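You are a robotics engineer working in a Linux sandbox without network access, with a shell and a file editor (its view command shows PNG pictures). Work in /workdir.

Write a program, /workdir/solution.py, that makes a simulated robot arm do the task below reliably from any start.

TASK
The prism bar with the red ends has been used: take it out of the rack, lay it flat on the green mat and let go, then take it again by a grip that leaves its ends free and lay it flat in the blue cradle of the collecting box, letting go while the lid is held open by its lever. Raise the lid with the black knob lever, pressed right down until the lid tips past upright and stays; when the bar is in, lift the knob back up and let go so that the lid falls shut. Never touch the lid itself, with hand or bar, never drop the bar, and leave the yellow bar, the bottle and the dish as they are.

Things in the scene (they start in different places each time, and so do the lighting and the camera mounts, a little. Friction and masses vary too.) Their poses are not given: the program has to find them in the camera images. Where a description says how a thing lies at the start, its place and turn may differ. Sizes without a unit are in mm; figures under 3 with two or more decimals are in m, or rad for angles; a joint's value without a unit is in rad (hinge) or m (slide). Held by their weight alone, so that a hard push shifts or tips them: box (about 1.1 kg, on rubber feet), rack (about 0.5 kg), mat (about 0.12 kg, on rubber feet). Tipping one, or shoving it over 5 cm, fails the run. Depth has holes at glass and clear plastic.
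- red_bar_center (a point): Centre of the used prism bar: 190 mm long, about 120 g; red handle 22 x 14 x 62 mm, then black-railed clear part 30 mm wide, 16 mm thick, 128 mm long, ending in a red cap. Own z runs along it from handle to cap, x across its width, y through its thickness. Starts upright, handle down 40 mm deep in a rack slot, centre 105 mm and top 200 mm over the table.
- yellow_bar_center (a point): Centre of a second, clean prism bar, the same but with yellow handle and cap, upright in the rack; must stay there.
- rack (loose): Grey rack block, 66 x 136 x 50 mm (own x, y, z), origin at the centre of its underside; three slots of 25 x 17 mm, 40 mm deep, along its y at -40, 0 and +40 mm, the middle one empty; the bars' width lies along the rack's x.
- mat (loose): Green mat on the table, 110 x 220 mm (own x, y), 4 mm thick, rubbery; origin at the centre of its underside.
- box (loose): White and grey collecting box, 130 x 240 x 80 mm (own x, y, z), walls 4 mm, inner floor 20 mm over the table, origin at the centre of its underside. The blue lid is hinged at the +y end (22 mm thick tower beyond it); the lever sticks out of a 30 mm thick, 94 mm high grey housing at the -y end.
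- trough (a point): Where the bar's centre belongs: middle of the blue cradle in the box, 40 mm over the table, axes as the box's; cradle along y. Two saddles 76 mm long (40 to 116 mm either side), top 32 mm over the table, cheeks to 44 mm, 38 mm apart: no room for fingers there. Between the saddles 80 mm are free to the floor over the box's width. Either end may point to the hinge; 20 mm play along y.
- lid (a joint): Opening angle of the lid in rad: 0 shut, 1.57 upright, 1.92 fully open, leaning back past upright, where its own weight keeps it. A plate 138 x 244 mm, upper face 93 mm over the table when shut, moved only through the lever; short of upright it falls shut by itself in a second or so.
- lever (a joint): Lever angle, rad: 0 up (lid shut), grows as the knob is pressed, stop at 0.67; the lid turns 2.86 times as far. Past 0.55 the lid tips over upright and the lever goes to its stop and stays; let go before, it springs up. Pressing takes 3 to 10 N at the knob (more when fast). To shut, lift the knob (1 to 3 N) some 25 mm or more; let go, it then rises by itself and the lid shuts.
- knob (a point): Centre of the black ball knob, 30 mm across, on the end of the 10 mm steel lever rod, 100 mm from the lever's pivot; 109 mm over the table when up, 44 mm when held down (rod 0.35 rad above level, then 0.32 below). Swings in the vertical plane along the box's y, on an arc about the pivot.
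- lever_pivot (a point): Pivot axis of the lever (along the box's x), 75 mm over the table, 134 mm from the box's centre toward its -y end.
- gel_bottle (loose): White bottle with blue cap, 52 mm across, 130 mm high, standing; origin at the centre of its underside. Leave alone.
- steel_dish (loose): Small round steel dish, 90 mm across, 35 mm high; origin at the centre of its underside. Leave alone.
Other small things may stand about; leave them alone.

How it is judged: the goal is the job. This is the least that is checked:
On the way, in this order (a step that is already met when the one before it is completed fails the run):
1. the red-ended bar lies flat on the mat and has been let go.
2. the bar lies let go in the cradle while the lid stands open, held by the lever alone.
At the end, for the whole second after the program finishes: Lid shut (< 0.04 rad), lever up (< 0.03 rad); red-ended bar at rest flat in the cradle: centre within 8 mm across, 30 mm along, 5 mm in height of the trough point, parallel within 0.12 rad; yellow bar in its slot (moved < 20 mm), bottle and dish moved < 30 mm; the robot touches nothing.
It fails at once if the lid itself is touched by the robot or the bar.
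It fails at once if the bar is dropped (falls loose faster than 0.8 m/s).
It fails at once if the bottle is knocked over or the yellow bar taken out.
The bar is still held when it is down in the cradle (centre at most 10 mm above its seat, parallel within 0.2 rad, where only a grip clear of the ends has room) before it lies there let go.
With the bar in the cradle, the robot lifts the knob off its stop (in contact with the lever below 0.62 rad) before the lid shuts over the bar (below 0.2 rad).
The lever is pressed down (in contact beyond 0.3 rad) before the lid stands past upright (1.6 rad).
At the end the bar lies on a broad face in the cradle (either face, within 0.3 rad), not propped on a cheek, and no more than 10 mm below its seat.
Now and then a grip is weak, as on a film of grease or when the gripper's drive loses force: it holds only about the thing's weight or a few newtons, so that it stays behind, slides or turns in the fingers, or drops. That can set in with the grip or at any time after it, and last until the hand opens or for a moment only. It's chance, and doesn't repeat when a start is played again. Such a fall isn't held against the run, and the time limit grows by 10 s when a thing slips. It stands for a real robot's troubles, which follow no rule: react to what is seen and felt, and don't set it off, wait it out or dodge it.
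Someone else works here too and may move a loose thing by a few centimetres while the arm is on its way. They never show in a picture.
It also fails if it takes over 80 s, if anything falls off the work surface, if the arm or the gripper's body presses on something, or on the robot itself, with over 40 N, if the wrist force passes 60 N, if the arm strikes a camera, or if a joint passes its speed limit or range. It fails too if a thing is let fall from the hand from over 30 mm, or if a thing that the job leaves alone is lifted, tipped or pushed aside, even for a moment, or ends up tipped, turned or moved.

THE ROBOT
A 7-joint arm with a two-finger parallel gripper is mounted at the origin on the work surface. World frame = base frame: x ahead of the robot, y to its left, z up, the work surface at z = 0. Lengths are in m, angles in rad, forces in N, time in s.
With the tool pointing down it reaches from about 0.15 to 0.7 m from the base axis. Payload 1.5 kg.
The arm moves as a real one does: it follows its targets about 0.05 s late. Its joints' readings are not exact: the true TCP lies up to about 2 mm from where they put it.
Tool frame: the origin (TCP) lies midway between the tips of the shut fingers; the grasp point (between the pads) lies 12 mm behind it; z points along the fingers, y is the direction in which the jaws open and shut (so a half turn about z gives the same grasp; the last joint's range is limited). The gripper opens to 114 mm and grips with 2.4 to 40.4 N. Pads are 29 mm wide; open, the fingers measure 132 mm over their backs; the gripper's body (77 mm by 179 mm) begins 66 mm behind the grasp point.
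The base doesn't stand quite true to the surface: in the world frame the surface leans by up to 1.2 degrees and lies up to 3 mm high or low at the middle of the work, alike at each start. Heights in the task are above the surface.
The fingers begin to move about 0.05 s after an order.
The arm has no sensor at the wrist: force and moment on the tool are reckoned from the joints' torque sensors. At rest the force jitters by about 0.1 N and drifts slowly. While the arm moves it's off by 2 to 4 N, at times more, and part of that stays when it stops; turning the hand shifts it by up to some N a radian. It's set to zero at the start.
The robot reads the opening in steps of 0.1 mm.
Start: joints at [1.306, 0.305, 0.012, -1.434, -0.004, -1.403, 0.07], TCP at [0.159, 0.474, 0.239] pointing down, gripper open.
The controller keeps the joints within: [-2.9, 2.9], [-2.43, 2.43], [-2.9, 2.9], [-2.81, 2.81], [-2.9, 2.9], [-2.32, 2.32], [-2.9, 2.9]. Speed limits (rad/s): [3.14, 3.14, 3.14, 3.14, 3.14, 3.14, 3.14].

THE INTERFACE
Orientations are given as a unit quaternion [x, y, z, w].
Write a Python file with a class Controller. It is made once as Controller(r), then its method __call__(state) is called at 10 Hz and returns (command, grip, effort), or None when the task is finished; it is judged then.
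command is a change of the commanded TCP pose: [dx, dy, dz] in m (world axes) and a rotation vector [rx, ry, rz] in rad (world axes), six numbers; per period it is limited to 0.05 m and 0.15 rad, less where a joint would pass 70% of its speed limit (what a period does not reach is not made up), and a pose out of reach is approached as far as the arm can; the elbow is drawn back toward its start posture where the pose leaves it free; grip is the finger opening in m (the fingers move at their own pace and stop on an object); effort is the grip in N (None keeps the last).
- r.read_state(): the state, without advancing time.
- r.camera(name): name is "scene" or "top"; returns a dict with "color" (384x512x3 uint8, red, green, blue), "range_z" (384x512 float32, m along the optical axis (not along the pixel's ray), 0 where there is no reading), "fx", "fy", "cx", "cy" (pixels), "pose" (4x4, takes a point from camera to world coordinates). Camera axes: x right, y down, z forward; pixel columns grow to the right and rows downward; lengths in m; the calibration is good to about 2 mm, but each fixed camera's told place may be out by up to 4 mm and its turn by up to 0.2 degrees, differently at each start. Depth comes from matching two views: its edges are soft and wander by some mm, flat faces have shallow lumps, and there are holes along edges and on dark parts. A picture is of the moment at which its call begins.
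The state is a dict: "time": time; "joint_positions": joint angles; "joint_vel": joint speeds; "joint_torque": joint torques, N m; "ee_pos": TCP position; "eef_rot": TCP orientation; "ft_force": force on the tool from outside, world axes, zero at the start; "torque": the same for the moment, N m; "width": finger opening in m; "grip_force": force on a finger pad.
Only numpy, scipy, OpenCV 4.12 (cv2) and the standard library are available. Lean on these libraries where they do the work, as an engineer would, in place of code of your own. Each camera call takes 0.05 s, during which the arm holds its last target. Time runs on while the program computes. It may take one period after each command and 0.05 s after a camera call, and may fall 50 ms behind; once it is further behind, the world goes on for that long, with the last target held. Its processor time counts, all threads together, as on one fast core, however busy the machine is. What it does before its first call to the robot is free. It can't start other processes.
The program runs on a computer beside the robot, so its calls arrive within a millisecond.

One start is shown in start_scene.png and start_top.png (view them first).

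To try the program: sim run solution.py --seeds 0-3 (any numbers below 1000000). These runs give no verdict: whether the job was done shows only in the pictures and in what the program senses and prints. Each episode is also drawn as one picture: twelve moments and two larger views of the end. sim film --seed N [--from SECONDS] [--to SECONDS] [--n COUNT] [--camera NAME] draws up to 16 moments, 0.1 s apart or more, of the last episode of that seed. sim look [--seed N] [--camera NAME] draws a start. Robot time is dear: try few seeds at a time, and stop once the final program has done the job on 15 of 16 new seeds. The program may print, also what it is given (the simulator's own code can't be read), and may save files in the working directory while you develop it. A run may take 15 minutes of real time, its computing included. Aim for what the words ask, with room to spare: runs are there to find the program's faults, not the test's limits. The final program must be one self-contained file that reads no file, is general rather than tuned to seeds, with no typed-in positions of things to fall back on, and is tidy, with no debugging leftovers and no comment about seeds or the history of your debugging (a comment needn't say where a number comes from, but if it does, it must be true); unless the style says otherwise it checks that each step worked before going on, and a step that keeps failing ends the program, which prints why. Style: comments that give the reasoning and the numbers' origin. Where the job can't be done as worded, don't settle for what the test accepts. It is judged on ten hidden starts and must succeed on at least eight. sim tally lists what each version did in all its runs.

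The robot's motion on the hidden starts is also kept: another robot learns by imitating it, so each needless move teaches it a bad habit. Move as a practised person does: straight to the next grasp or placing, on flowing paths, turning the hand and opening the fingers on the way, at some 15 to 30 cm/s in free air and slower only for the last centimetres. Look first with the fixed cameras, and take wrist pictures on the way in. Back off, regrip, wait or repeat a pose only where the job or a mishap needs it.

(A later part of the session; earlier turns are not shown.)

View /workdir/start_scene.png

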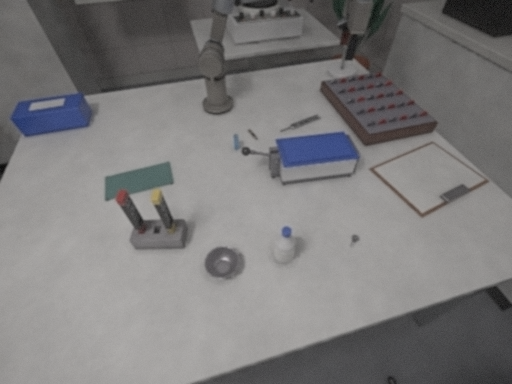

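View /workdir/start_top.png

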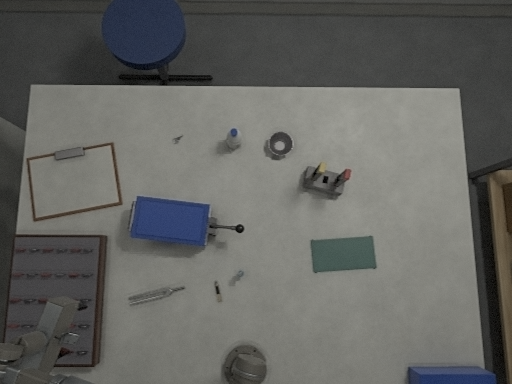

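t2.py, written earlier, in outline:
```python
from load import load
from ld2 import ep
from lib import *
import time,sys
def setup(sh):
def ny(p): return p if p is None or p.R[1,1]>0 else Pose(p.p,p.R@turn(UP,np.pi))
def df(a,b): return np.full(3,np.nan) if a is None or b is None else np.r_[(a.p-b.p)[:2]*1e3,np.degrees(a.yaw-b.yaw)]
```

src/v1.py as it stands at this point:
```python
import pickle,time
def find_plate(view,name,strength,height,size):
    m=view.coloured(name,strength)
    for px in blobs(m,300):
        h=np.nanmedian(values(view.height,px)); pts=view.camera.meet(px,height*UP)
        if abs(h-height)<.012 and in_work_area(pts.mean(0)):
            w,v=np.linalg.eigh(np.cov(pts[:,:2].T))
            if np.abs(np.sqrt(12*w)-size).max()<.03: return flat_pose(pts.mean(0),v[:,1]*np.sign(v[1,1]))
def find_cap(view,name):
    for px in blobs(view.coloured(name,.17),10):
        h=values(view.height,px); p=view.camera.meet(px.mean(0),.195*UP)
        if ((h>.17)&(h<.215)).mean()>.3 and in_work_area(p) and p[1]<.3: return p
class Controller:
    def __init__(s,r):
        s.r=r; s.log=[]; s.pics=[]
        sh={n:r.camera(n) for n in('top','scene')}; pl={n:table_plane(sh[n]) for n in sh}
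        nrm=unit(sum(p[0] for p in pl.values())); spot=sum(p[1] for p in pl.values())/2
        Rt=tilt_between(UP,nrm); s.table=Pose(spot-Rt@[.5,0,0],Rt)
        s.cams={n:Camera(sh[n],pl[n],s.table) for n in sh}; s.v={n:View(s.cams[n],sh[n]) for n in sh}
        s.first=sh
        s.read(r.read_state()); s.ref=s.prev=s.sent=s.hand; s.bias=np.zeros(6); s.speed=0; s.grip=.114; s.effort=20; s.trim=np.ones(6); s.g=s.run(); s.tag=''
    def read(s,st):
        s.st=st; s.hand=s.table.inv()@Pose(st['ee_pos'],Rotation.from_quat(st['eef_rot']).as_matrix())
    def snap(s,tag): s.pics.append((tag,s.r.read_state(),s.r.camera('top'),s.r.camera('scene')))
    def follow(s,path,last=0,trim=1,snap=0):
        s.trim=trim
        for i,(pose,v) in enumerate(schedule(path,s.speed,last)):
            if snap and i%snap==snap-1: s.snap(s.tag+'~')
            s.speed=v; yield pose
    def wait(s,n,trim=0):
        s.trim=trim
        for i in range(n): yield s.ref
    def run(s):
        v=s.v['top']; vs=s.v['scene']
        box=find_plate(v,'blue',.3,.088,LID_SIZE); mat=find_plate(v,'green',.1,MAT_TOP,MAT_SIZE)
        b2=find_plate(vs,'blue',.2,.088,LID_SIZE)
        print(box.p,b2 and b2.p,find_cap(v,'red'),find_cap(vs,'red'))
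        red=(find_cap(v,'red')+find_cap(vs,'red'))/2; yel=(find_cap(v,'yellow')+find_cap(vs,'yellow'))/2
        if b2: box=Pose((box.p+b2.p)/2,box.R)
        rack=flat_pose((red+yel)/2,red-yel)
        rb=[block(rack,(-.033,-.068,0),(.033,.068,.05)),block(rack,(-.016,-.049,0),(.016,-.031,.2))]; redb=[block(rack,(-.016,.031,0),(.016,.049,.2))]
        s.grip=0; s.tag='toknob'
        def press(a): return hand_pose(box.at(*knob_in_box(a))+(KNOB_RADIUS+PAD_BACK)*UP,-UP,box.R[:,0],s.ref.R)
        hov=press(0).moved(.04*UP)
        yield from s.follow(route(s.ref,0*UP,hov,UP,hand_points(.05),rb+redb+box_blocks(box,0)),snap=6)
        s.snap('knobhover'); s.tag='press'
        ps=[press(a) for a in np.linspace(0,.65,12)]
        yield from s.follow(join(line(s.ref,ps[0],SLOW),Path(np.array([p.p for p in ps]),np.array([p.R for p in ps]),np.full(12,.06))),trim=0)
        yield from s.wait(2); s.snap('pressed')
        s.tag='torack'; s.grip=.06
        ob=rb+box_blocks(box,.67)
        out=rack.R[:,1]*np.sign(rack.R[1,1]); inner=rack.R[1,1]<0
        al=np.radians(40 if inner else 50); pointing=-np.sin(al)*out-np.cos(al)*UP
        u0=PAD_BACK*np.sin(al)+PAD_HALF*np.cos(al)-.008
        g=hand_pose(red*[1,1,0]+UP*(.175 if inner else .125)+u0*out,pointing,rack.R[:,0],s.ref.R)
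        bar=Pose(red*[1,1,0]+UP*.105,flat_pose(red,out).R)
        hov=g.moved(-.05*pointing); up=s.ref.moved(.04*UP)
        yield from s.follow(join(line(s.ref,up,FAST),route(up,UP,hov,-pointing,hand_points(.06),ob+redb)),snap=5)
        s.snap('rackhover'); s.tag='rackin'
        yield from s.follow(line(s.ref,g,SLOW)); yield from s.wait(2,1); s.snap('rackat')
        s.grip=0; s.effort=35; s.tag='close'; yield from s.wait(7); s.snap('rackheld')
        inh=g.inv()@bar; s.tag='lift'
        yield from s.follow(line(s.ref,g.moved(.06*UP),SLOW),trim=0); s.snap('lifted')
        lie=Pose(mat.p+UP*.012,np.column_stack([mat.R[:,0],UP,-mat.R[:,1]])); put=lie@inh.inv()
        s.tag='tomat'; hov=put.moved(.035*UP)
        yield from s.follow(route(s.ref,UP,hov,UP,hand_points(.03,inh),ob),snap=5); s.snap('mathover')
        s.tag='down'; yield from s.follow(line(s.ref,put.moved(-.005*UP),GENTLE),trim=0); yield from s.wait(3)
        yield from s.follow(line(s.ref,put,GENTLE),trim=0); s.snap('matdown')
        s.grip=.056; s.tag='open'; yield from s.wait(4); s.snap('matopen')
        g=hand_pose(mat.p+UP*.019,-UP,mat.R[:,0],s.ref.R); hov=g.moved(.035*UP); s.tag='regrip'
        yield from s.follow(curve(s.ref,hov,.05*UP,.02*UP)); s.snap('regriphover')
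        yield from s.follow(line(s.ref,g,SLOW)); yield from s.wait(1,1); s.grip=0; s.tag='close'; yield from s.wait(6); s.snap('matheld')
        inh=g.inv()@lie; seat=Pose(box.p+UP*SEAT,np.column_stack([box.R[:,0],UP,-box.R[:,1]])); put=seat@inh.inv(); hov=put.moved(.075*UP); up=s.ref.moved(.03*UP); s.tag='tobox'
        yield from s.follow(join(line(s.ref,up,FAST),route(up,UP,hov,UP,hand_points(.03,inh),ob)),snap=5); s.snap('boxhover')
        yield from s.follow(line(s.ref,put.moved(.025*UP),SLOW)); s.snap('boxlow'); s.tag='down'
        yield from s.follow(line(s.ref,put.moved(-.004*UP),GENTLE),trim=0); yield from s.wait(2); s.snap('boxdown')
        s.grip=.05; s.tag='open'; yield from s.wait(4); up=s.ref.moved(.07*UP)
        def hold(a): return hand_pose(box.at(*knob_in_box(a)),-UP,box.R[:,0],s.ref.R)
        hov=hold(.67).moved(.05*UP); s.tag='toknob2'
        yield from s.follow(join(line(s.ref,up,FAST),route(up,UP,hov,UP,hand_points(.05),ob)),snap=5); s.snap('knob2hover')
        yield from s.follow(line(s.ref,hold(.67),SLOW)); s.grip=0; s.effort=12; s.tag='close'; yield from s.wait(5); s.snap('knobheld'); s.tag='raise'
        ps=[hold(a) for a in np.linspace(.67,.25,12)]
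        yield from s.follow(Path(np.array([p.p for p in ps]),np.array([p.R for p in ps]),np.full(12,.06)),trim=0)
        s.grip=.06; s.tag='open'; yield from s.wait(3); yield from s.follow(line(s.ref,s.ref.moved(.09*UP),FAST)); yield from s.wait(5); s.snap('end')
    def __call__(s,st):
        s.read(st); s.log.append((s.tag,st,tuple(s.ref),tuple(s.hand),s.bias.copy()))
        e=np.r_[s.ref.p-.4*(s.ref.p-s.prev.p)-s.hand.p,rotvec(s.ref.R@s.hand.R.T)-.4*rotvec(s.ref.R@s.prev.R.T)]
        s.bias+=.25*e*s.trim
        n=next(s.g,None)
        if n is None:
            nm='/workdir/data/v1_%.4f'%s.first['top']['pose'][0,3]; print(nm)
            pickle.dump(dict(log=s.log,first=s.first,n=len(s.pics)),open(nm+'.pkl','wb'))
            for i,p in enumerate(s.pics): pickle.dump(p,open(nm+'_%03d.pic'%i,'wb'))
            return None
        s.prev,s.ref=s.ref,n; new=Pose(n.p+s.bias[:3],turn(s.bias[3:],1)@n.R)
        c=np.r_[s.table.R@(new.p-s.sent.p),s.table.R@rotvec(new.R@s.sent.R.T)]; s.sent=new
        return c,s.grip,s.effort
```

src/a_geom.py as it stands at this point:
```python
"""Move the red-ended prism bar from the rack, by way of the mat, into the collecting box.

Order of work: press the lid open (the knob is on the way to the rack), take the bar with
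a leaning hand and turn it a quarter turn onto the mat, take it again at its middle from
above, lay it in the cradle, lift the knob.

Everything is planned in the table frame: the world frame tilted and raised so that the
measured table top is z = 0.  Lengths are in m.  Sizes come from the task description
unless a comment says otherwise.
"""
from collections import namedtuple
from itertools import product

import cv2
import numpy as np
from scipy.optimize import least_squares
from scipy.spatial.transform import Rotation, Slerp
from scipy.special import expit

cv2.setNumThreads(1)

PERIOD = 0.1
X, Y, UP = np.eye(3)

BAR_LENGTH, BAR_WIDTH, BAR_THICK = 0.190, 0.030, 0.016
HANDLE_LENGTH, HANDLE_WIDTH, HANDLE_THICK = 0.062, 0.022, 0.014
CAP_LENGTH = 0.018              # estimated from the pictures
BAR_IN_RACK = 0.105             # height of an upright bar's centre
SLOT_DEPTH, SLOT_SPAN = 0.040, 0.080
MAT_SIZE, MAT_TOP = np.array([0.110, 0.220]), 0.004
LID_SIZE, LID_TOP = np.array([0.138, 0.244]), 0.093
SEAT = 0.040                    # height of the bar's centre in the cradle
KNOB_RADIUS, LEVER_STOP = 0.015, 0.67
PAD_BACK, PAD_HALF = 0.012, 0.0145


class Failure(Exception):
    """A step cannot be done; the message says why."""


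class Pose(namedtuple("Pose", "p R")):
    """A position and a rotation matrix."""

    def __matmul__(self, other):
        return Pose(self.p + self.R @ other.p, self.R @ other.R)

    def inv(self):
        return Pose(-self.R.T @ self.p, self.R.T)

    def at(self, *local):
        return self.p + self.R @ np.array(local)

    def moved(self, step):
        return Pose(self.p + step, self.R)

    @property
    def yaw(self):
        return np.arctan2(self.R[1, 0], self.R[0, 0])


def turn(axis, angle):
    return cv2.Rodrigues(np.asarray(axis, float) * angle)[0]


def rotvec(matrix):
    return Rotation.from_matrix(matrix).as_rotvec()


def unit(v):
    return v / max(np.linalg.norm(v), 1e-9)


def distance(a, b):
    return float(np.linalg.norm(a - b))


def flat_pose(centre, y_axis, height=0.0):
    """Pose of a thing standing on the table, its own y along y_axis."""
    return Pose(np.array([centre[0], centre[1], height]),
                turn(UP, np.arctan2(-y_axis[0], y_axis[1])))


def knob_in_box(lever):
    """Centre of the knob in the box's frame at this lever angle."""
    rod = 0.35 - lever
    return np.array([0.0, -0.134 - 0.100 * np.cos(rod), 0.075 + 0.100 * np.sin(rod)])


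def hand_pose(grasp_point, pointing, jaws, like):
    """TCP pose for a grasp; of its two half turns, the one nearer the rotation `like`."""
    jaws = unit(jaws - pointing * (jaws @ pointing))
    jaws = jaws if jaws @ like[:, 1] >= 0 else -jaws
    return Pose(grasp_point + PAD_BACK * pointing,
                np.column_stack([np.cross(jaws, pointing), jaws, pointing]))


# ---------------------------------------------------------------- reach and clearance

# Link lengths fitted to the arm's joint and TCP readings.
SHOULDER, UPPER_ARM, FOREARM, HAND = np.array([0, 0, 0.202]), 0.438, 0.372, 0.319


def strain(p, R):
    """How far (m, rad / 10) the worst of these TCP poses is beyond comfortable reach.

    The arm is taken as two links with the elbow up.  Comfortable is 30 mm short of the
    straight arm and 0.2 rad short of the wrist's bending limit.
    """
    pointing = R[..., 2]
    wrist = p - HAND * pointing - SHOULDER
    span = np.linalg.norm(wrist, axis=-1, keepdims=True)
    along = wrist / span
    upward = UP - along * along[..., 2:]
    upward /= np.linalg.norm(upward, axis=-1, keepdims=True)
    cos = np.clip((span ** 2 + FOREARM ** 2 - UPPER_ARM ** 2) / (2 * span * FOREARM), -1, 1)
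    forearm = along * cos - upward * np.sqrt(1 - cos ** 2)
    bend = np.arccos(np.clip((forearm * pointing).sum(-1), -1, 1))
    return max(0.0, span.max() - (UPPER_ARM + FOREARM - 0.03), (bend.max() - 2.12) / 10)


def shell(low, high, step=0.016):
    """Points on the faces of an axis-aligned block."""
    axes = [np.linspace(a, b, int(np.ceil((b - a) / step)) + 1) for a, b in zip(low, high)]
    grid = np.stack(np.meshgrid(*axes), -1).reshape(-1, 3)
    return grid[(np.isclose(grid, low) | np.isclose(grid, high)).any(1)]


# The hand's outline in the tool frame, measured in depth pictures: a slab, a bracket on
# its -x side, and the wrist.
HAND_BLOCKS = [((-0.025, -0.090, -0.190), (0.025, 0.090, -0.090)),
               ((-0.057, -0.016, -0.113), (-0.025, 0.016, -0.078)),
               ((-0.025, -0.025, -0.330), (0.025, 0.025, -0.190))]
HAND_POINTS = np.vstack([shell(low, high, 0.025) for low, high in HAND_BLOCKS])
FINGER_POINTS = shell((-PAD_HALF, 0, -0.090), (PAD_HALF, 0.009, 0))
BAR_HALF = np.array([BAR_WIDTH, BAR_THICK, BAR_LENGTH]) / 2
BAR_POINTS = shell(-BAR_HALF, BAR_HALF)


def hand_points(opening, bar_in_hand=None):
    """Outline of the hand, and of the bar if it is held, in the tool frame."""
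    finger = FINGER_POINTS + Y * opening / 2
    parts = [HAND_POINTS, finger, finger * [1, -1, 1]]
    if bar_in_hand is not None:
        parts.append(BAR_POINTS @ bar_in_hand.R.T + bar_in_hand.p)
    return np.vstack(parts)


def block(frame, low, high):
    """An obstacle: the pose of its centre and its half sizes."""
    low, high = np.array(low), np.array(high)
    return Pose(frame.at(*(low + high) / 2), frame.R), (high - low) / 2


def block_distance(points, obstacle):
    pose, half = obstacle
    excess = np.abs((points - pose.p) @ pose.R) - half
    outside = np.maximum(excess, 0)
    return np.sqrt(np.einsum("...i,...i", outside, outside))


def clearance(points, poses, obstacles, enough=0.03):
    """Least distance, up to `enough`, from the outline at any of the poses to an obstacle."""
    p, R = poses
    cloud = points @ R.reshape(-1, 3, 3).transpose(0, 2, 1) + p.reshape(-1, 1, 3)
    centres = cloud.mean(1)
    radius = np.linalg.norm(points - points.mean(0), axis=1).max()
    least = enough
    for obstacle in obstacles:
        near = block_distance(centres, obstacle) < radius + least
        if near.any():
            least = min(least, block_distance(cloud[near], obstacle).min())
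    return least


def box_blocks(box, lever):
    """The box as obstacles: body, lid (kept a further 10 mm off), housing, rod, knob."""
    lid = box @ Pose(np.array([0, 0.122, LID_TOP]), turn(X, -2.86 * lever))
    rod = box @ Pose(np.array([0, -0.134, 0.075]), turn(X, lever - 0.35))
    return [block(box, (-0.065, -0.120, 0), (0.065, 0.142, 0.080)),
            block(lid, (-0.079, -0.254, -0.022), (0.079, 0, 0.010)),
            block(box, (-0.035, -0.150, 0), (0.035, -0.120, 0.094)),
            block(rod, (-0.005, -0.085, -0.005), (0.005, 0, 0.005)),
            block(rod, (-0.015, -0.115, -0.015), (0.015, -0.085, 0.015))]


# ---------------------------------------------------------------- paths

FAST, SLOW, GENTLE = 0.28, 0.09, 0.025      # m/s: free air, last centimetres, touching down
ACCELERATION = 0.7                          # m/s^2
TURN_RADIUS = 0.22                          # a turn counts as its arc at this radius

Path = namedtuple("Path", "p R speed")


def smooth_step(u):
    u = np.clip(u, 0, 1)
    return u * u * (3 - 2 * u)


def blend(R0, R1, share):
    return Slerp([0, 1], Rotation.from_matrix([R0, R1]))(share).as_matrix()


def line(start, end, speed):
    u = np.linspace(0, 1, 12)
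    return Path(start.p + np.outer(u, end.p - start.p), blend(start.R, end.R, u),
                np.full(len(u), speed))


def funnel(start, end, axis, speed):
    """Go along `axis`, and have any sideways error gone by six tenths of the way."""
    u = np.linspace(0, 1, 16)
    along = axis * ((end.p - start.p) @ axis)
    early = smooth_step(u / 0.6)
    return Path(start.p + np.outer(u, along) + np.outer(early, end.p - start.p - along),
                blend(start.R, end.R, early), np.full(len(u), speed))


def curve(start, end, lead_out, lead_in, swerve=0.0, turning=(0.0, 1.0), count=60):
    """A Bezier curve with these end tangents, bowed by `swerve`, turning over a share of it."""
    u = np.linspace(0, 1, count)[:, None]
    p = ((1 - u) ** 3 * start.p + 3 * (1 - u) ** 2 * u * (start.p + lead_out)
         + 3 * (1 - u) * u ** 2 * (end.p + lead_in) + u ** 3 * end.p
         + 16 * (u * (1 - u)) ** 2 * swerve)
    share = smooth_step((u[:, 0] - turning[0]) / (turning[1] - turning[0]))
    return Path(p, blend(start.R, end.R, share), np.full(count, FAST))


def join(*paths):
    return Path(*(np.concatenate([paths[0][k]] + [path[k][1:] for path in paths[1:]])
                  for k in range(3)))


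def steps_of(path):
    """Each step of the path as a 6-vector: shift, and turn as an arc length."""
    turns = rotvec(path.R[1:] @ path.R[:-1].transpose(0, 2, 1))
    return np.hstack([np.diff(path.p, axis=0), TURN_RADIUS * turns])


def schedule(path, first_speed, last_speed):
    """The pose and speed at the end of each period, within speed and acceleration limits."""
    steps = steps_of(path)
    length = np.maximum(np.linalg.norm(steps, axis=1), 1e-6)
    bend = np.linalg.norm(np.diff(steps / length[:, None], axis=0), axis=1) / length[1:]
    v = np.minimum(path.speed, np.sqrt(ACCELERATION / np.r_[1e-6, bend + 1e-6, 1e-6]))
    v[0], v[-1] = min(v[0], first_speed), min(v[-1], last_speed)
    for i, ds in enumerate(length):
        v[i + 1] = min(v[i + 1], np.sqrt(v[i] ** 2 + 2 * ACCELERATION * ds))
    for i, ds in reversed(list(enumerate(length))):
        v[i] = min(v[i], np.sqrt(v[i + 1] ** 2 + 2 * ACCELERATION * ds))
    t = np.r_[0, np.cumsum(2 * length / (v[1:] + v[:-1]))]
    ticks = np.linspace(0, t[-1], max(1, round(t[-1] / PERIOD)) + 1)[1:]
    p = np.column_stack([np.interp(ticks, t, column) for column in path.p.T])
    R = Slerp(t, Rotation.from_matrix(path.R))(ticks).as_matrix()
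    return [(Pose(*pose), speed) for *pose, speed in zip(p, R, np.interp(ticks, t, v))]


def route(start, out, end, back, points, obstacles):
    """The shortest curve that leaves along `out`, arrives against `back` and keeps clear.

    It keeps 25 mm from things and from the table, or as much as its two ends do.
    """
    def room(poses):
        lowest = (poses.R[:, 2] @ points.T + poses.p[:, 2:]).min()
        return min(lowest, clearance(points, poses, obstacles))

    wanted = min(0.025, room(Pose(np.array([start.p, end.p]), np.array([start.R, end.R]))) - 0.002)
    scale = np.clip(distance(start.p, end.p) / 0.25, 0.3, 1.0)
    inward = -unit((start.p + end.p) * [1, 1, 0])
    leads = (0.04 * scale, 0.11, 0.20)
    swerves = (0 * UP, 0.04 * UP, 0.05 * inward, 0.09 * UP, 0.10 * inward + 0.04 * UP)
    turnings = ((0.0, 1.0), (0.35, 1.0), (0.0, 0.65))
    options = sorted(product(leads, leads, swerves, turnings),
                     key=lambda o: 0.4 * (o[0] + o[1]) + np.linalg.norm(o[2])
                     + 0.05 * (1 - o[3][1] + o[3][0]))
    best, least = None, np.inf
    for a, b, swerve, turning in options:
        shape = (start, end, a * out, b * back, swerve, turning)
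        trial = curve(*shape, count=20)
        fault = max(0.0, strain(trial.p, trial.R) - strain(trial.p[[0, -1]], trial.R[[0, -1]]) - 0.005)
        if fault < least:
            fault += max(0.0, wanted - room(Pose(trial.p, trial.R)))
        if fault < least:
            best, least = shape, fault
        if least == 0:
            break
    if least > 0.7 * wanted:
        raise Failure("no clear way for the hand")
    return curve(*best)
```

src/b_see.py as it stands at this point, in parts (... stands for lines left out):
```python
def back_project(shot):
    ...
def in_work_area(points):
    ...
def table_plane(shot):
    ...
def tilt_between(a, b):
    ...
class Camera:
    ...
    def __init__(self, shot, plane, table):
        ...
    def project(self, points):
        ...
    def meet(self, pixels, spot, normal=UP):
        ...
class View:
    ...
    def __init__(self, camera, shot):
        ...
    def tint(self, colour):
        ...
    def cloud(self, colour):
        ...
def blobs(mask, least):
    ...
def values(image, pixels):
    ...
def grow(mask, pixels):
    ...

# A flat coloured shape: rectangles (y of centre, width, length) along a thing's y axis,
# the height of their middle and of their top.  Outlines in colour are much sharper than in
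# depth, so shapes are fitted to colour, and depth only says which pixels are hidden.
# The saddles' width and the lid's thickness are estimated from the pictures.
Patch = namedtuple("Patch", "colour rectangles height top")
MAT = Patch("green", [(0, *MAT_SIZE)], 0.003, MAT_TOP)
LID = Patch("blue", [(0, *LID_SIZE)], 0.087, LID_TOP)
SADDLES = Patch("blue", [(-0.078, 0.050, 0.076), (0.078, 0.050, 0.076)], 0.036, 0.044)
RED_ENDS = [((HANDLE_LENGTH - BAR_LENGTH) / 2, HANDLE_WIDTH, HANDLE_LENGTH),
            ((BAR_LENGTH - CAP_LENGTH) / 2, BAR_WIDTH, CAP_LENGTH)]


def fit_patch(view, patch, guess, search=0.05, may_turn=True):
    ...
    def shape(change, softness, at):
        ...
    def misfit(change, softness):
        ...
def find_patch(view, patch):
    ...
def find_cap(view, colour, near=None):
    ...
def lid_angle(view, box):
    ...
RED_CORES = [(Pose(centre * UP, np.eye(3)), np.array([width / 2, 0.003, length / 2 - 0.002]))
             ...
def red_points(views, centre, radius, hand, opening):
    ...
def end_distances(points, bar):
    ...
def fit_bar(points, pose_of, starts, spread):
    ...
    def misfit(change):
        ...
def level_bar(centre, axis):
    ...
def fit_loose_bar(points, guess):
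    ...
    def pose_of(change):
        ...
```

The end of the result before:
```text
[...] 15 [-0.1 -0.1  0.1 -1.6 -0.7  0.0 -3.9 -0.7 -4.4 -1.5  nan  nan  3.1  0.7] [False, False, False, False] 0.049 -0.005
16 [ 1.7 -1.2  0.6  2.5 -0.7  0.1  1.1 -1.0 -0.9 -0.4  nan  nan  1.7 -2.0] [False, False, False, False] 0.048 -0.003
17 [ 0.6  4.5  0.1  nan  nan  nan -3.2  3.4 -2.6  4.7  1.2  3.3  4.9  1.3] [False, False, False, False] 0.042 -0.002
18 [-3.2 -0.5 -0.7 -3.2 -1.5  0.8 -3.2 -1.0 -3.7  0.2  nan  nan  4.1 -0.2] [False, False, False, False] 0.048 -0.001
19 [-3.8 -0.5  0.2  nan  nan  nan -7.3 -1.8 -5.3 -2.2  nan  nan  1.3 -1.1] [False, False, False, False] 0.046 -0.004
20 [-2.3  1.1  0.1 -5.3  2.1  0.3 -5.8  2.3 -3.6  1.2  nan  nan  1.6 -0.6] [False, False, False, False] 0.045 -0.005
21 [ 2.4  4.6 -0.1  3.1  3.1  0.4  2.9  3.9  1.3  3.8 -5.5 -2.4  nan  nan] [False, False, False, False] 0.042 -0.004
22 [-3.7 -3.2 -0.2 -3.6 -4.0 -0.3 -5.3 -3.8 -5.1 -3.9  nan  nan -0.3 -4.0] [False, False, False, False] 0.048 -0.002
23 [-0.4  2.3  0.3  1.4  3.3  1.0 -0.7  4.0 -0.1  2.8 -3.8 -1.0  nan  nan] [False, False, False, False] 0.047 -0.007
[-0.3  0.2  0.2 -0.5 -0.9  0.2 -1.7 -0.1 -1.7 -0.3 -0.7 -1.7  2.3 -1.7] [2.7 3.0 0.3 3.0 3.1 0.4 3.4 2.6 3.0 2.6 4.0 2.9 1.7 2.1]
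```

```bash
cd /workdir; cat > t3.py <<'E'
from t2 import *
D=load(); rows=[]
for i in (0,1,2,4):
    sh={n:D[i][n+'0'] for n in('top','scene')}; table,cams=setup(sh); r=[]
    for n in sh:
        v=View(cams[n],sh[n]); b=ny(find_patch(v,LID)); c=v.camera.project(b.at(0,-.06,.09))[0].astype(int)
        im=cv2.resize(sh[n]['color'][c[1]-35:c[1]+35,c[0]-75:c[0]+75,::-1],None,fx=5,fy=5,interpolation=cv2.INTER_CUBIC)
        for p in [b.at(x*.069,y*.122,.093) for x in(-1,1) for y in (-1,1)]+[b.at(*knob_in_box(0))]:
            q=(v.camera.project(p)[0]-c+[75,35]+.5)*5; cv2.circle(im,tuple(q.astype(int)),2,(0,255,255),-1)
        r.append(im)
    rows.append(np.hstack(r))
cv2.imwrite('a.png',np.vstack(rows))
E
python3 t3.py
```

View /workdir/a.png

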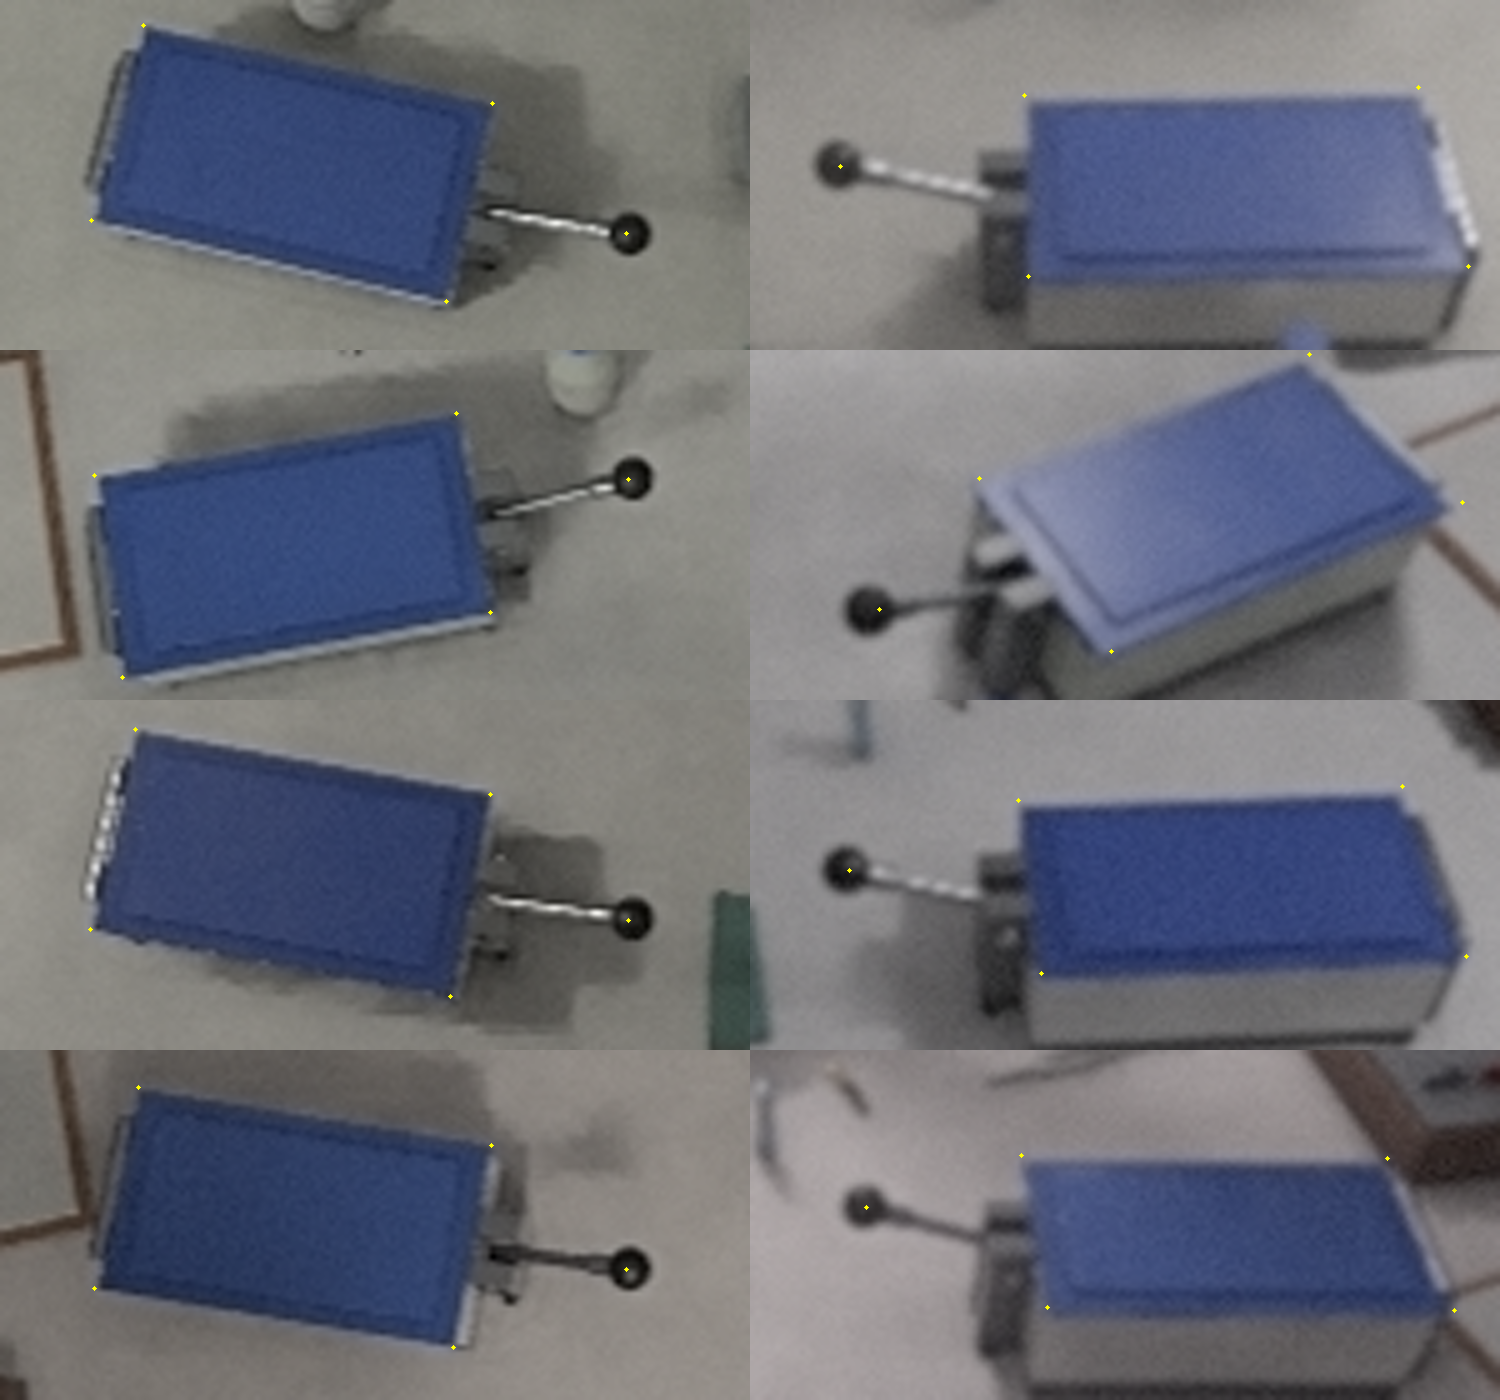

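```bash
cd /workdir; sed -i 's/CAP_LENGTH = 0.018/CAP_LENGTH = 0.014/' src/a_geom.py; sed -i 's/LID = Patch("blue", \[(0, \*LID_SIZE)\]/LID = Patch("blue", [(0.002, *LID_SIZE)]/' src/b_see.py; cat src/a_geom.py src/b_see.py > lib.py; cat > t4.py <<'E'
from t2 import *
for nm in ('v1_0.3247','v1_0.3230','v1_0.3224'):
    d=ep(nm); table,cams=setup(d['first']); V={n:View(cams[n],d['first'][n]) for n in cams}
    box=fit_patch(V['top'],LID,ny(find_patch(V['top'],LID)))[0]; mat=ny(find_patch(V['top'],MAT)); red=[find_cap(V[n],'red') for n in V];yel=[find_cap(V[n],'yellow') for n in V]
    print(nm)
    for tag,st,t,s in d['pics']:
        hand=table.inv()@Pose(st['ee_pos'],Rotation.from_quat(st['eef_rot']).as_matrix())
        vt,vs=View(cams['top'],t),View(cams['scene'],s); t0=time.time()
        o='%-11s'%tag
        a,f=fit_patch(vt,SADDLES,box.moved(.02*X)); o+=' sad %s %.2f'%(df(a,box),f); t0=time.time()-t0
        a,f=fit_patch(vt,MAT,mat); o+=' mat %s %.2f'%(df(a,mat),f)
        if tag[:4] in('tokn','knob'): a,f=fit_patch(vs,LID,box); o+=' lid %s %.2f'%(df(a,box),f)
        o+=' la %s'%[None if (x:=lid_angle(v,box)) is None else round(float(x),2) for v in(vt,vs)]
        if 'rack' in tag: o+=' caps '+' '.join(str(None if (c:=find_cap(v,k)) is None else (c-r)[:2]*1e3) for k,rr in(('red',red),('yellow',yel)) for v,r in zip((vt,vs),rr))
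        if tag in('matheld','boxhover','boxlow','boxdown'):
            h=hand.p[2]+.005; g=flat_pose(hand.p,-hand.R[:,0]); a,f=fit_patch(vt,Patch('red',RED_ENDS,h,h+.008),g,.015,False); o+=' bar %s %.2f'%(df(a,g),f)
        if tag in('regriphover','knob2hover'):
            g=level_bar(np.r_[hand.p[:2],.012],-hand.R[:,0]) if tag[0]=='r' else level_bar(box.p+.04*UP,-box.R[:,1])
            P=red_points([vt,vs],g.p,.15,hand,st['width']); b,n=fit_loose_bar(P,g); o+=' loose %s %s %d/%d'%((b.p-g.p)*1e3,(b.R[:,2]-g.R[:,2])*57,n,len(P))
        print(o,'%.3f'%t0)
E
OMP_NUM_THREADS=1 python3 t4.py
```

```text
v1_0.3247
toknob~     sad [nan nan nan] 0.00 mat [0.1 0.0 0.0] 1.00 lid [ 0.0 -4.7  0.2] 1.00 la [-0.01, -0.0] 0.009
toknob~     sad [nan nan nan] 0.00 mat [ 0.1 -0.3 -0.0] 1.00 lid [ 0.3 -4.7  0.3] 1.00 la [-0.01, -0.0] 0.008
toknob~     sad [nan nan nan] 0.00 mat [-0.4 -0.1 -0.0] 1.00 lid [ 0.3 -4.7  0.2] 1.00 la [-0.01, -0.0] 0.002
toknob~     sad [nan nan nan] 0.00 mat [-0.1  0.2  0.1] 1.00 lid [ 0.5 -4.7  0.2] 1.00 la [-0.0, -0.0] 0.007
toknob~     sad [nan nan nan] 0.00 mat [-0.0  0.4  0.0] 1.00 lid [ 0.4 -4.4  0.2] 1.00 la [-0.01, -0.0] 0.009
knobhover   sad [nan nan nan] 0.00 mat [-0.0  0.3  0.1] 1.00 lid [ 0.4 -4.5  0.2] 1.00 la [-0.01, -0.0] 0.002
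pressed     sad [-0.2 -1.4 -0.0] 0.96 mat [0.1 0.4 0.0] 1.00 la [1.99, 1.98] 0.007
torack~     sad [-0.2 -1.5 -0.2] 0.95 mat [-0.0  0.3  0.0] 1.00 la [1.99, 1.98] caps [ 0.4 -0.6] [ 1.8 -0.3] [-0.0 -0.4] [ 1.2 -0.8] 0.007
torack~     sad [-0.7 -1.4 -0.6] 0.72 mat [0.1 0.4 0.0] 1.00 la [1.99, 1.98] caps [ 0.3 -0.5] [ 1.2 -0.2] [ 0.2 -0.3] [ 1.0 -0.3] 0.008
torack~     sad [-0.3 -1.7  0.0] 0.92 mat [ 0.1  0.3 -0.1] 1.00 la [1.99, 1.98] caps [ 0.5 -0.0] [ 0.2 -0.1] [ 0.1 -0.1] [-0.1 -0.0] 0.007
rackhover   sad [ 0.3 -1.2 -0.0] 0.93 mat [-0.1  0.0 -0.1] 1.00 la [1.99, 1.98] caps [0.4 0.0] [ 0.1 -0.1] [ 0.0 -0.0] [0.1 0.1] 0.007
rackat      sad [ 1.6 -4.1  1.2] 0.66 mat [-0.2  0.1 -0.0] 1.00 la [1.99, 1.98] caps [2.6 3.0] [0.6 0.3] [-0.0 -0.0] [0.2 0.1] 0.009
rackheld    sad [ 0.8 -4.9  0.6] 0.68 mat [-0.1  0.0 -0.0] 1.00 la [1.99, 1.98] caps [3.2 0.5] [ 2.9 -0.6] None [-0.5  0.1] 0.009
lifted      sad [ 1.4 -4.2  1.0] 0.68 mat [-0.0  0.3 -0.0] 1.00 la [1.99, 1.98] 0.008
tomat~      sad [ 1.3 -1.9  1.0] 0.54 mat [0.0 0.6 0.1] 1.00 la [1.99, 1.98] 0.008
tomat~      sad [-0.4 -1.6 -0.2] 0.96 mat [ 0.2  0.8 -0.1] 0.79 la [1.99, 1.98] 0.008
tomat~      sad [-0.0 -1.6 -0.4] 0.96 mat [-0.3 -1.3 -0.6] 0.57 la [1.98, 1.98] 0.008
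tomat~      sad [-0.2 -1.4 -0.1] 0.97 mat [ 0.1  0.7 -0.1] 0.55 la [1.99, 1.98] 0.007
mathover    sad [-0.3 -1.4 -0.1] 0.95 mat [0.1 0.7 0.1] 0.52 la [1.99, 1.98] 0.008
matdown     sad [-0.2 -1.3  0.0] 0.97 mat [ 0.0 -0.4  0.1] 0.54 la [1.99, 1.98] 0.007
matopen     sad [-0.2 -1.5 -0.0] 0.97 mat [-5.4  2.9 -1.2] 0.53 la [1.99, 1.98] 0.006
regriphover sad [-0.2 -1.5 -0.2] 0.95 mat [-6.3  3.3 -1.1] 0.39 la [1.99, 1.98] loose [-7.6 -2.8  1.6] [-0.0  0.0  2.0] 42/285 0.006
matheld     sad [-0.2 -1.8 -0.1] 0.96 mat [-6.6  3.7 -1.2] 0.37 la [1.99, 1.98] bar [0.9 1.7 0.0] 0.80 0.007
tobox~      sad [-0.2 -1.5 -0.0] 0.97 mat [-6.2  3.5 -1.0] 0.33 la [1.99, 1.98] 0.007
tobox~      sad [-0.3 -1.4 -0.1] 0.97 mat [-6.6  3.6 -1.6] 0.51 la [1.99, 1.98] 0.007
tobox~      sad [-0.1 -1.7  0.1] 0.95 mat [-6.6  3.2 -1.2] 1.00 la [1.99, 1.98] 0.008
tobox~      sad [-2.7  6.2 -1.2] 0.34 mat [-6.5  3.4 -1.3] 1.00 la [1.98, 1.98] 0.007
boxhover    sad [-5.6  2.3  0.2] 0.36 mat [-6.5  3.5 -1.2] 1.00 la [1.99, 1.98] bar [3.5 4.3 0.0] 0.23 0.007
boxlow      sad [-5.8  3.2  0.0] 0.34 mat [-6.4  3.7 -1.1] 1.00 la [1.99, 1.98] bar [nan nan nan] 0.00 0.007
boxdown     sad [-7.7  2.9  0.2] 0.42 mat [-6.5  3.6 -1.2] 1.00 la [1.99, 1.98] bar [1.5 3.8 0.0] 0.24 0.007
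toknob2~    sad [-9.1  3.5  0.2] 0.44 mat [-6.5  3.5 -1.3] 1.00 lid [nan nan nan] 0.00 la [1.99, 1.98] 0.008
toknob2~    sad [-9.1  2.6  0.0] 0.63 mat [-6.3  3.7 -1.0] 1.00 lid [nan nan nan] 0.00 la [1.99, 1.98] 0.007
toknob2~    sad [nan nan nan] 0.00 mat [-6.6  3.4 -1.2] 1.00 lid [nan nan nan] 0.00 la [1.99, 1.98] 0.009
knob2hover  sad [nan nan nan] 0.00 mat [-6.6  3.4 -1.2] 1.00 lid [nan nan nan] 0.00 la [1.99, 1.98] loose [2.5 2.8 0.1] [-0.8  0.2  0.9] 94/412 0.012
knobheld    sad [nan nan nan] 0.00 mat [-6.5  3.4 -1.2] 1.00 lid [nan nan nan] 0.00 la [1.99, 1.98] 0.010
end         sad [nan nan nan] 0.00 mat [-6.6  3.3 -1.3] 1.00 la [-0.01, -0.0] 0.009
v1_0.3230
toknob~     sad [nan nan nan] 0.00 mat [-0.1 -0.4 -0.0] 1.00 lid [-2.5 -1.1  0.2] 1.00 la [-0.01, -0.0] 0.008
toknob~     sad [nan nan nan] 0.00 mat [ 0.0 -0.4 -0.1] 1.00 lid [-2.5 -1.1  0.2] 1.00 la [-0.01, -0.01] 0.002
toknob~     sad [nan nan nan] 0.00 mat [-0.0 -0.3 -0.1] 1.00 lid [-2.5 -1.4  0.3] 1.00 la [-0.0, -0.0] 0.002
toknob~     sad [nan nan nan] 0.00 mat [ 0.0  0.0 -0.0] 1.00 lid [-2.5 -1.1  0.3] 1.00 la [-0.01, -0.0] 0.002
knobhover   sad [nan nan nan] 0.00 mat [ 0.2  0.1 -0.0] 0.98 lid [-2.6 -1.2  0.3] 1.00 la [-0.01, -0.0] 0.002
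pressed     sad [ 0.5 -1.3 -0.3] 0.92 mat [16.7 -8.3  0.1] 0.99 la [1.99, 1.99] 0.010
torack~     sad [ 0.2 -0.8 -0.0] 0.94 mat [16.8 -8.0  0.1] 0.98 la [1.99, 1.99] caps [-0.1 -0.0] [-1.3 -0.3] [-0.3  0.2] [-0.2 -0.0] 0.009
torack~     sad [ 0.5 -1.1 -0.4] 0.74 mat [16.7 -8.0  0.2] 1.00 la [1.99, 1.99] caps [-0.2 -0.0] [-1.0 -0.5] [-0.8  0.3] [-0.4 -0.1] 0.008
torack~     sad [ 1.2 -2.9  0.4] 0.47 mat [16.5 -8.1  0.1] 1.00 la [1.98, 1.99] caps [-0.4 -0.2] [-0.5 -0.2] [-0.7  0.2] [-0.4 -0.2] 0.008
rackhover   sad [-1.9 -1.9 -1.0] 0.49 mat [16.6 -8.1  0.1] 1.00 la [1.99, 1.99] caps [-0.8 -0.5] [-0.9 -0.6] [-0.4  0.1] [-0.5  0.0] 0.008
rackat      sad [-0.0 -1.1 -0.8] 0.67 mat [16.7 -8.1  0.0] 1.00 la [1.99, 1.99] caps [1.1 1.0] [-0.7 -0.2] [-0.2 -0.1] [-0.4  0.0] 0.008
rackheld    sad [-0.3 -1.0 -0.8] 0.64 mat [16.6 -8.1  0.0] 1.00 la [1.99, 1.99] caps [ 1.4 -0.1] [ 1.1 -0.9] [-0.2 -0.0] [-0.4 -0.1] 0.008
lifted      sad [-0.6 -0.7 -0.7] 0.65 mat [16.7 -8.3  0.2] 1.00 la [1.99, 1.99] 0.008
tomat~      sad [ 0.2 -1.2 -0.5] 0.86 mat [16.7 -8.5  0.1] 1.00 la [1.99, 1.99] 0.009
tomat~      sad [-0.1 -1.0  0.2] 0.94 mat [16.1 -8.2  0.5] 0.42 la [1.99, 1.99] 0.008
tomat~      sad [ 0.2 -1.3 -0.0] 0.95 mat [17.0 -9.7  1.3] 0.52 la [1.99, 1.99] 0.009
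tomat~      sad [ 0.2 -1.3 -0.1] 0.95 mat [17.2 -9.2  0.8] 0.48 la [1.99, 1.99] 0.008
mathover    sad [ 0.2 -1.3 -0.1] 0.95 mat [ 16.8 -11.8   0.5] 0.44 la [1.99, 1.99] 0.009
matdown     sad [ 0.2 -1.6 -0.2] 0.93 mat [ 17.4 -11.9   0.8] 0.49 la [1.98, 1.99] 0.009
matopen     sad [ 0.3 -1.5 -0.1] 0.95 mat [ 19.2 -11.9   1.1] 0.50 la [1.99, 1.99] 0.009
regriphover sad [ 0.1 -1.3 -0.0] 0.95 mat [17.9 -9.2 -0.0] 0.33 la [1.99, 1.99] loose [-2.8 -6.1  1.1] [-1.1  0.1  1.2] 87/380 0.010
matheld     sad [ 0.2 -1.5  0.0] 0.95 mat [18.0 -8.8  0.3] 0.35 la [1.99, 1.99] bar [ 0.8 -1.3  0.0] 0.98 0.010
tobox~      sad [ 0.1 -1.3  0.0] 0.94 mat [18.3 -8.4  0.1] 0.25 la [1.99, 1.99] 0.010
tobox~      sad [ 0.4 -1.1 -0.2] 0.89 mat [18.5 -7.3 -0.1] 0.59 la [1.99, 1.99] 0.009
tobox~      sad [-1.4 -1.9 -1.0] 0.55 mat [18.4 -8.6 -0.2] 1.00 la [1.99, 1.99] 0.007
tobox~      sad [-0.8  0.5 -0.6] 0.23 mat [18.2 -9.3  0.0] 1.00 la [1.99, 1.99] 0.007
boxhover    sad [-3.5  2.4  2.2] 0.26 mat [18.4 -9.3 -0.1] 1.00 la [1.99, 1.99] bar [3.4 2.3 0.0] 0.22 0.009
boxlow      sad [-8.6  4.3  5.3] 0.16 mat [18.3 -9.3 -0.2] 1.00 la [1.99, 1.99] bar [nan nan nan] 0.00 0.005
boxdown     sad [nan nan nan] 0.00 mat [18.5 -9.2 -0.0] 1.00 la [1.99, 1.99] bar [nan nan nan] 0.00 0.007
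toknob2~    sad [nan nan nan] 0.00 mat [18.4 -9.2 -0.2] 1.00 lid [nan nan nan] 0.00 la [1.99, 1.99] 0.006
toknob2~    sad [-1.7  1.2 -0.8] 0.23 mat [18.3 -9.3  0.0] 1.00 lid [nan nan nan] 0.00 la [1.99, 1.99] 0.007
toknob2~    sad [nan nan nan] 0.00 mat [18.3 -8.3 -0.2] 1.00 lid [nan nan nan] 0.00 la [1.99, 1.99] 0.008
knob2hover  sad [nan nan nan] 0.00 mat [18.2 -8.1 -0.0] 0.97 lid [nan nan nan] 0.00 la [1.99, 1.99] loose [-1.0  3.0  1.0] [ 0.1 -0.0  0.8] 102/417 0.009
knobheld    sad [nan nan nan] 0.00 mat [18.3 -8.5  0.0] 0.99 lid [nan nan nan] 0.00 la [1.99, 1.99] 0.010
end         sad [nan nan nan] 0.00 mat [18.4 -8.3 -0.0] 0.96 la [-0.0, -0.0] 0.002
v1_0.3224
toknob~     sad [nan nan nan] 0.00 mat [ 0.1 -0.1  0.0] 1.00 lid [ 3.0 -2.9  0.4] 1.00 la [-0.01, -0.0] 0.002
toknob~     sad [nan nan nan] 0.00 mat [-0.0 -0.3  0.0] 1.00 lid [ 3.2 -3.7  0.1] 1.00 la [-0.01, -0.0] 0.002
toknob~     sad [nan nan nan] 0.00 mat [ 0.0 -0.2  0.0] 1.00 lid [ 3.0 -1.9  0.3] 1.00 la [-0.01, -0.0] 0.002
toknob~     sad [nan nan nan] 0.00 mat [0.1 0.2 0.0] 1.00 lid [ 2.8 -2.4  0.3] 1.00 la [-0.01, -0.0] 0.002
knobhover   sad [nan nan nan] 0.00 mat [0.0 0.1 0.0] 1.00 lid [ 2.9 -2.4  0.4] 1.00 la [-0.01, -0.0] 0.002
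pressed     sad [ 0.2 -1.6  0.1] 0.92 mat [0.1 0.1 0.0] 1.00 la [1.99, 1.98] 0.008
torack~     sad [ 0.2 -1.3  0.1] 0.90 mat [ 0.0 -0.1 -0.0] 1.00 la [1.99, 1.97] caps [0.0 0.0] [-0.3 -0.1] [ 0.0 -0.1] [-0.1 -0.1] 0.008
torack~     sad [-1.5 -1.4 -1.1] 0.70 mat [ 0.1  0.1 -0.0] 1.00 la [1.99, 1.98] caps [-0.0  0.1] [-0.3 -0.1] [ 0.0 -0.2] [-0.4 -0.1] 0.009
torack~     sad [-0.7 -2.0 -0.5] 0.53 mat [0.1 0.2 0.0] 1.00 la [1.99, 1.98] caps [0.1 0.1] [-0.0 -0.0] [ 0.0 -0.0] [-0.2 -0.1] 0.008
rackhover   sad [-0.1 -1.0 -0.1] 0.73 mat [ 0.0  0.1 -0.0] 1.00 la [1.99, 1.97] caps [0.0 0.1] [0.1 0.0] [ 0.1 -0.1] [-0.3 -0.1] 0.007
rackat      sad [ 0.4 -1.0  0.2] 0.97 mat [ 0.0  0.2 -0.0] 1.00 la [1.99, 1.97] caps [0.6 0.5] [3.1 4.8] [-0.0 -0.1] [0.0 0.1] 0.009
rackheld    sad [ 0.3 -1.2  0.1] 0.95 mat [0.1 0.3 0.0] 1.00 la [1.99, 1.97] caps [6.9 0.7] [7.2 1.8] [ 0.1 -0.1] [-0.1 -0.0] 0.008
lifted      sad [ 0.2 -1.0  0.0] 0.95 mat [ 0.1  0.3 -0.0] 1.00 la [1.99, 1.97] 0.008
tomat~      sad [ 0.1 -0.9  0.0] 0.97 mat [0.1 0.2 0.1] 1.00 la [1.99, 1.97] 0.008
tomat~      sad [ 0.4 -1.5  0.2] 0.95 mat [-0.5 -0.1  0.6] 0.48 la [1.99, 1.97] 0.009
tomat~      sad [ 0.2 -0.9  0.2] 0.96 mat [-0.5 -3.1 -0.1] 0.67 la [1.99, 1.97] 0.008
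tomat~      sad [ 0.2 -1.1  0.1] 0.95 mat [-1.1 -0.1 -1.0] 0.52 la [1.99, 1.98] 0.008
mathover    sad [ 0.3 -1.1  0.1] 0.96 mat [-1.1 -1.2 -1.0] 0.47 la [1.99, 1.97] 0.008
matdown     sad [ 0.3 -1.4  0.3] 0.96 mat [-0.7 -3.1 -0.6] 0.50 la [1.99, 1.97] 0.009
matopen     sad [ 0.3 -1.5  0.2] 0.94 mat [-0.7 -3.0 -0.7] 0.49 la [1.99, 1.98] 0.009
regriphover sad [ 0.4 -1.0  0.2] 0.95 mat [-0.3 -1.3  0.3] 0.33 la [1.99, 1.98] loose [-1.0 -1.0  2.1] [1.0 0.0 1.0] 51/242 0.008
matheld     sad [ 0.3 -1.2  0.2] 0.95 mat [-0.2 -1.4  0.2] 0.34 la [1.99, 1.98] bar [0.5 4.5 0.0] 0.87 0.009
tobox~      sad [ 0.3 -1.1  0.3] 0.94 mat [-0.9 -0.2 -0.1] 0.28 la [1.98, 1.98] 0.008
tobox~      sad [ 0.4 -1.4  0.3] 0.95 mat [-0.0  1.0  0.3] 0.64 la [1.99, 1.98] 0.008
tobox~      sad [ 0.2 -2.4  0.0] 0.50 mat [ 0.2 -0.2  0.1] 1.00 la [1.99, 1.98] 0.008
tobox~      sad [-8.1  7.8  0.9] 0.17 mat [ 0.3 -0.0  0.1] 1.00 la [1.99, 1.98] 0.006
boxhover    sad [-10.0   1.9   5.7] 0.33 mat [0.3 0.2 0.1] 1.00 la [1.98, 1.98] bar [2.4 6.1 0.0] 0.16 0.008
boxlow      sad [-9.8  1.8  4.2] 0.25 mat [0.2 0.2 0.1] 1.00 la [1.98, 1.98] bar [nan nan nan] 0.00 0.008
boxdown     sad [nan nan nan] 0.00 mat [0.3 0.1 0.1] 1.00 la [1.99, 1.98] bar [0.9 6.1 0.0] 0.24 0.007
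toknob2~    sad [nan nan nan] 0.00 mat [0.2 0.3 0.1] 1.00 lid [nan nan nan] 0.00 la [1.99, 1.97] 0.007
toknob2~    sad [nan nan nan] 0.00 mat [0.3 0.2 0.1] 1.00 lid [nan nan nan] 0.00 la [1.99, 1.98] 0.008
toknob2~    sad [nan nan nan] 0.00 mat [0.2 0.0 0.1] 1.00 lid [nan nan nan] 0.00 la [1.99, 1.98] 0.010
knob2hover  sad [nan nan nan] 0.00 mat [0.2 0.0 0.1] 1.00 lid [nan nan nan] 0.00 la [1.98, 1.97] loose [3.4 5.7 0.9] [ 0.7 -0.0  1.5] 76/393 0.010
knobheld    sad [nan nan nan] 0.00 mat [ 0.4 -0.0  0.1] 1.00 lid [nan nan nan] 0.00 la [1.99, 1.98] 0.011
end         sad [nan nan nan] 0.00 mat [ 0.3 -0.1  0.1] 1.00 la [-0.01, -0.0] 0.003
```

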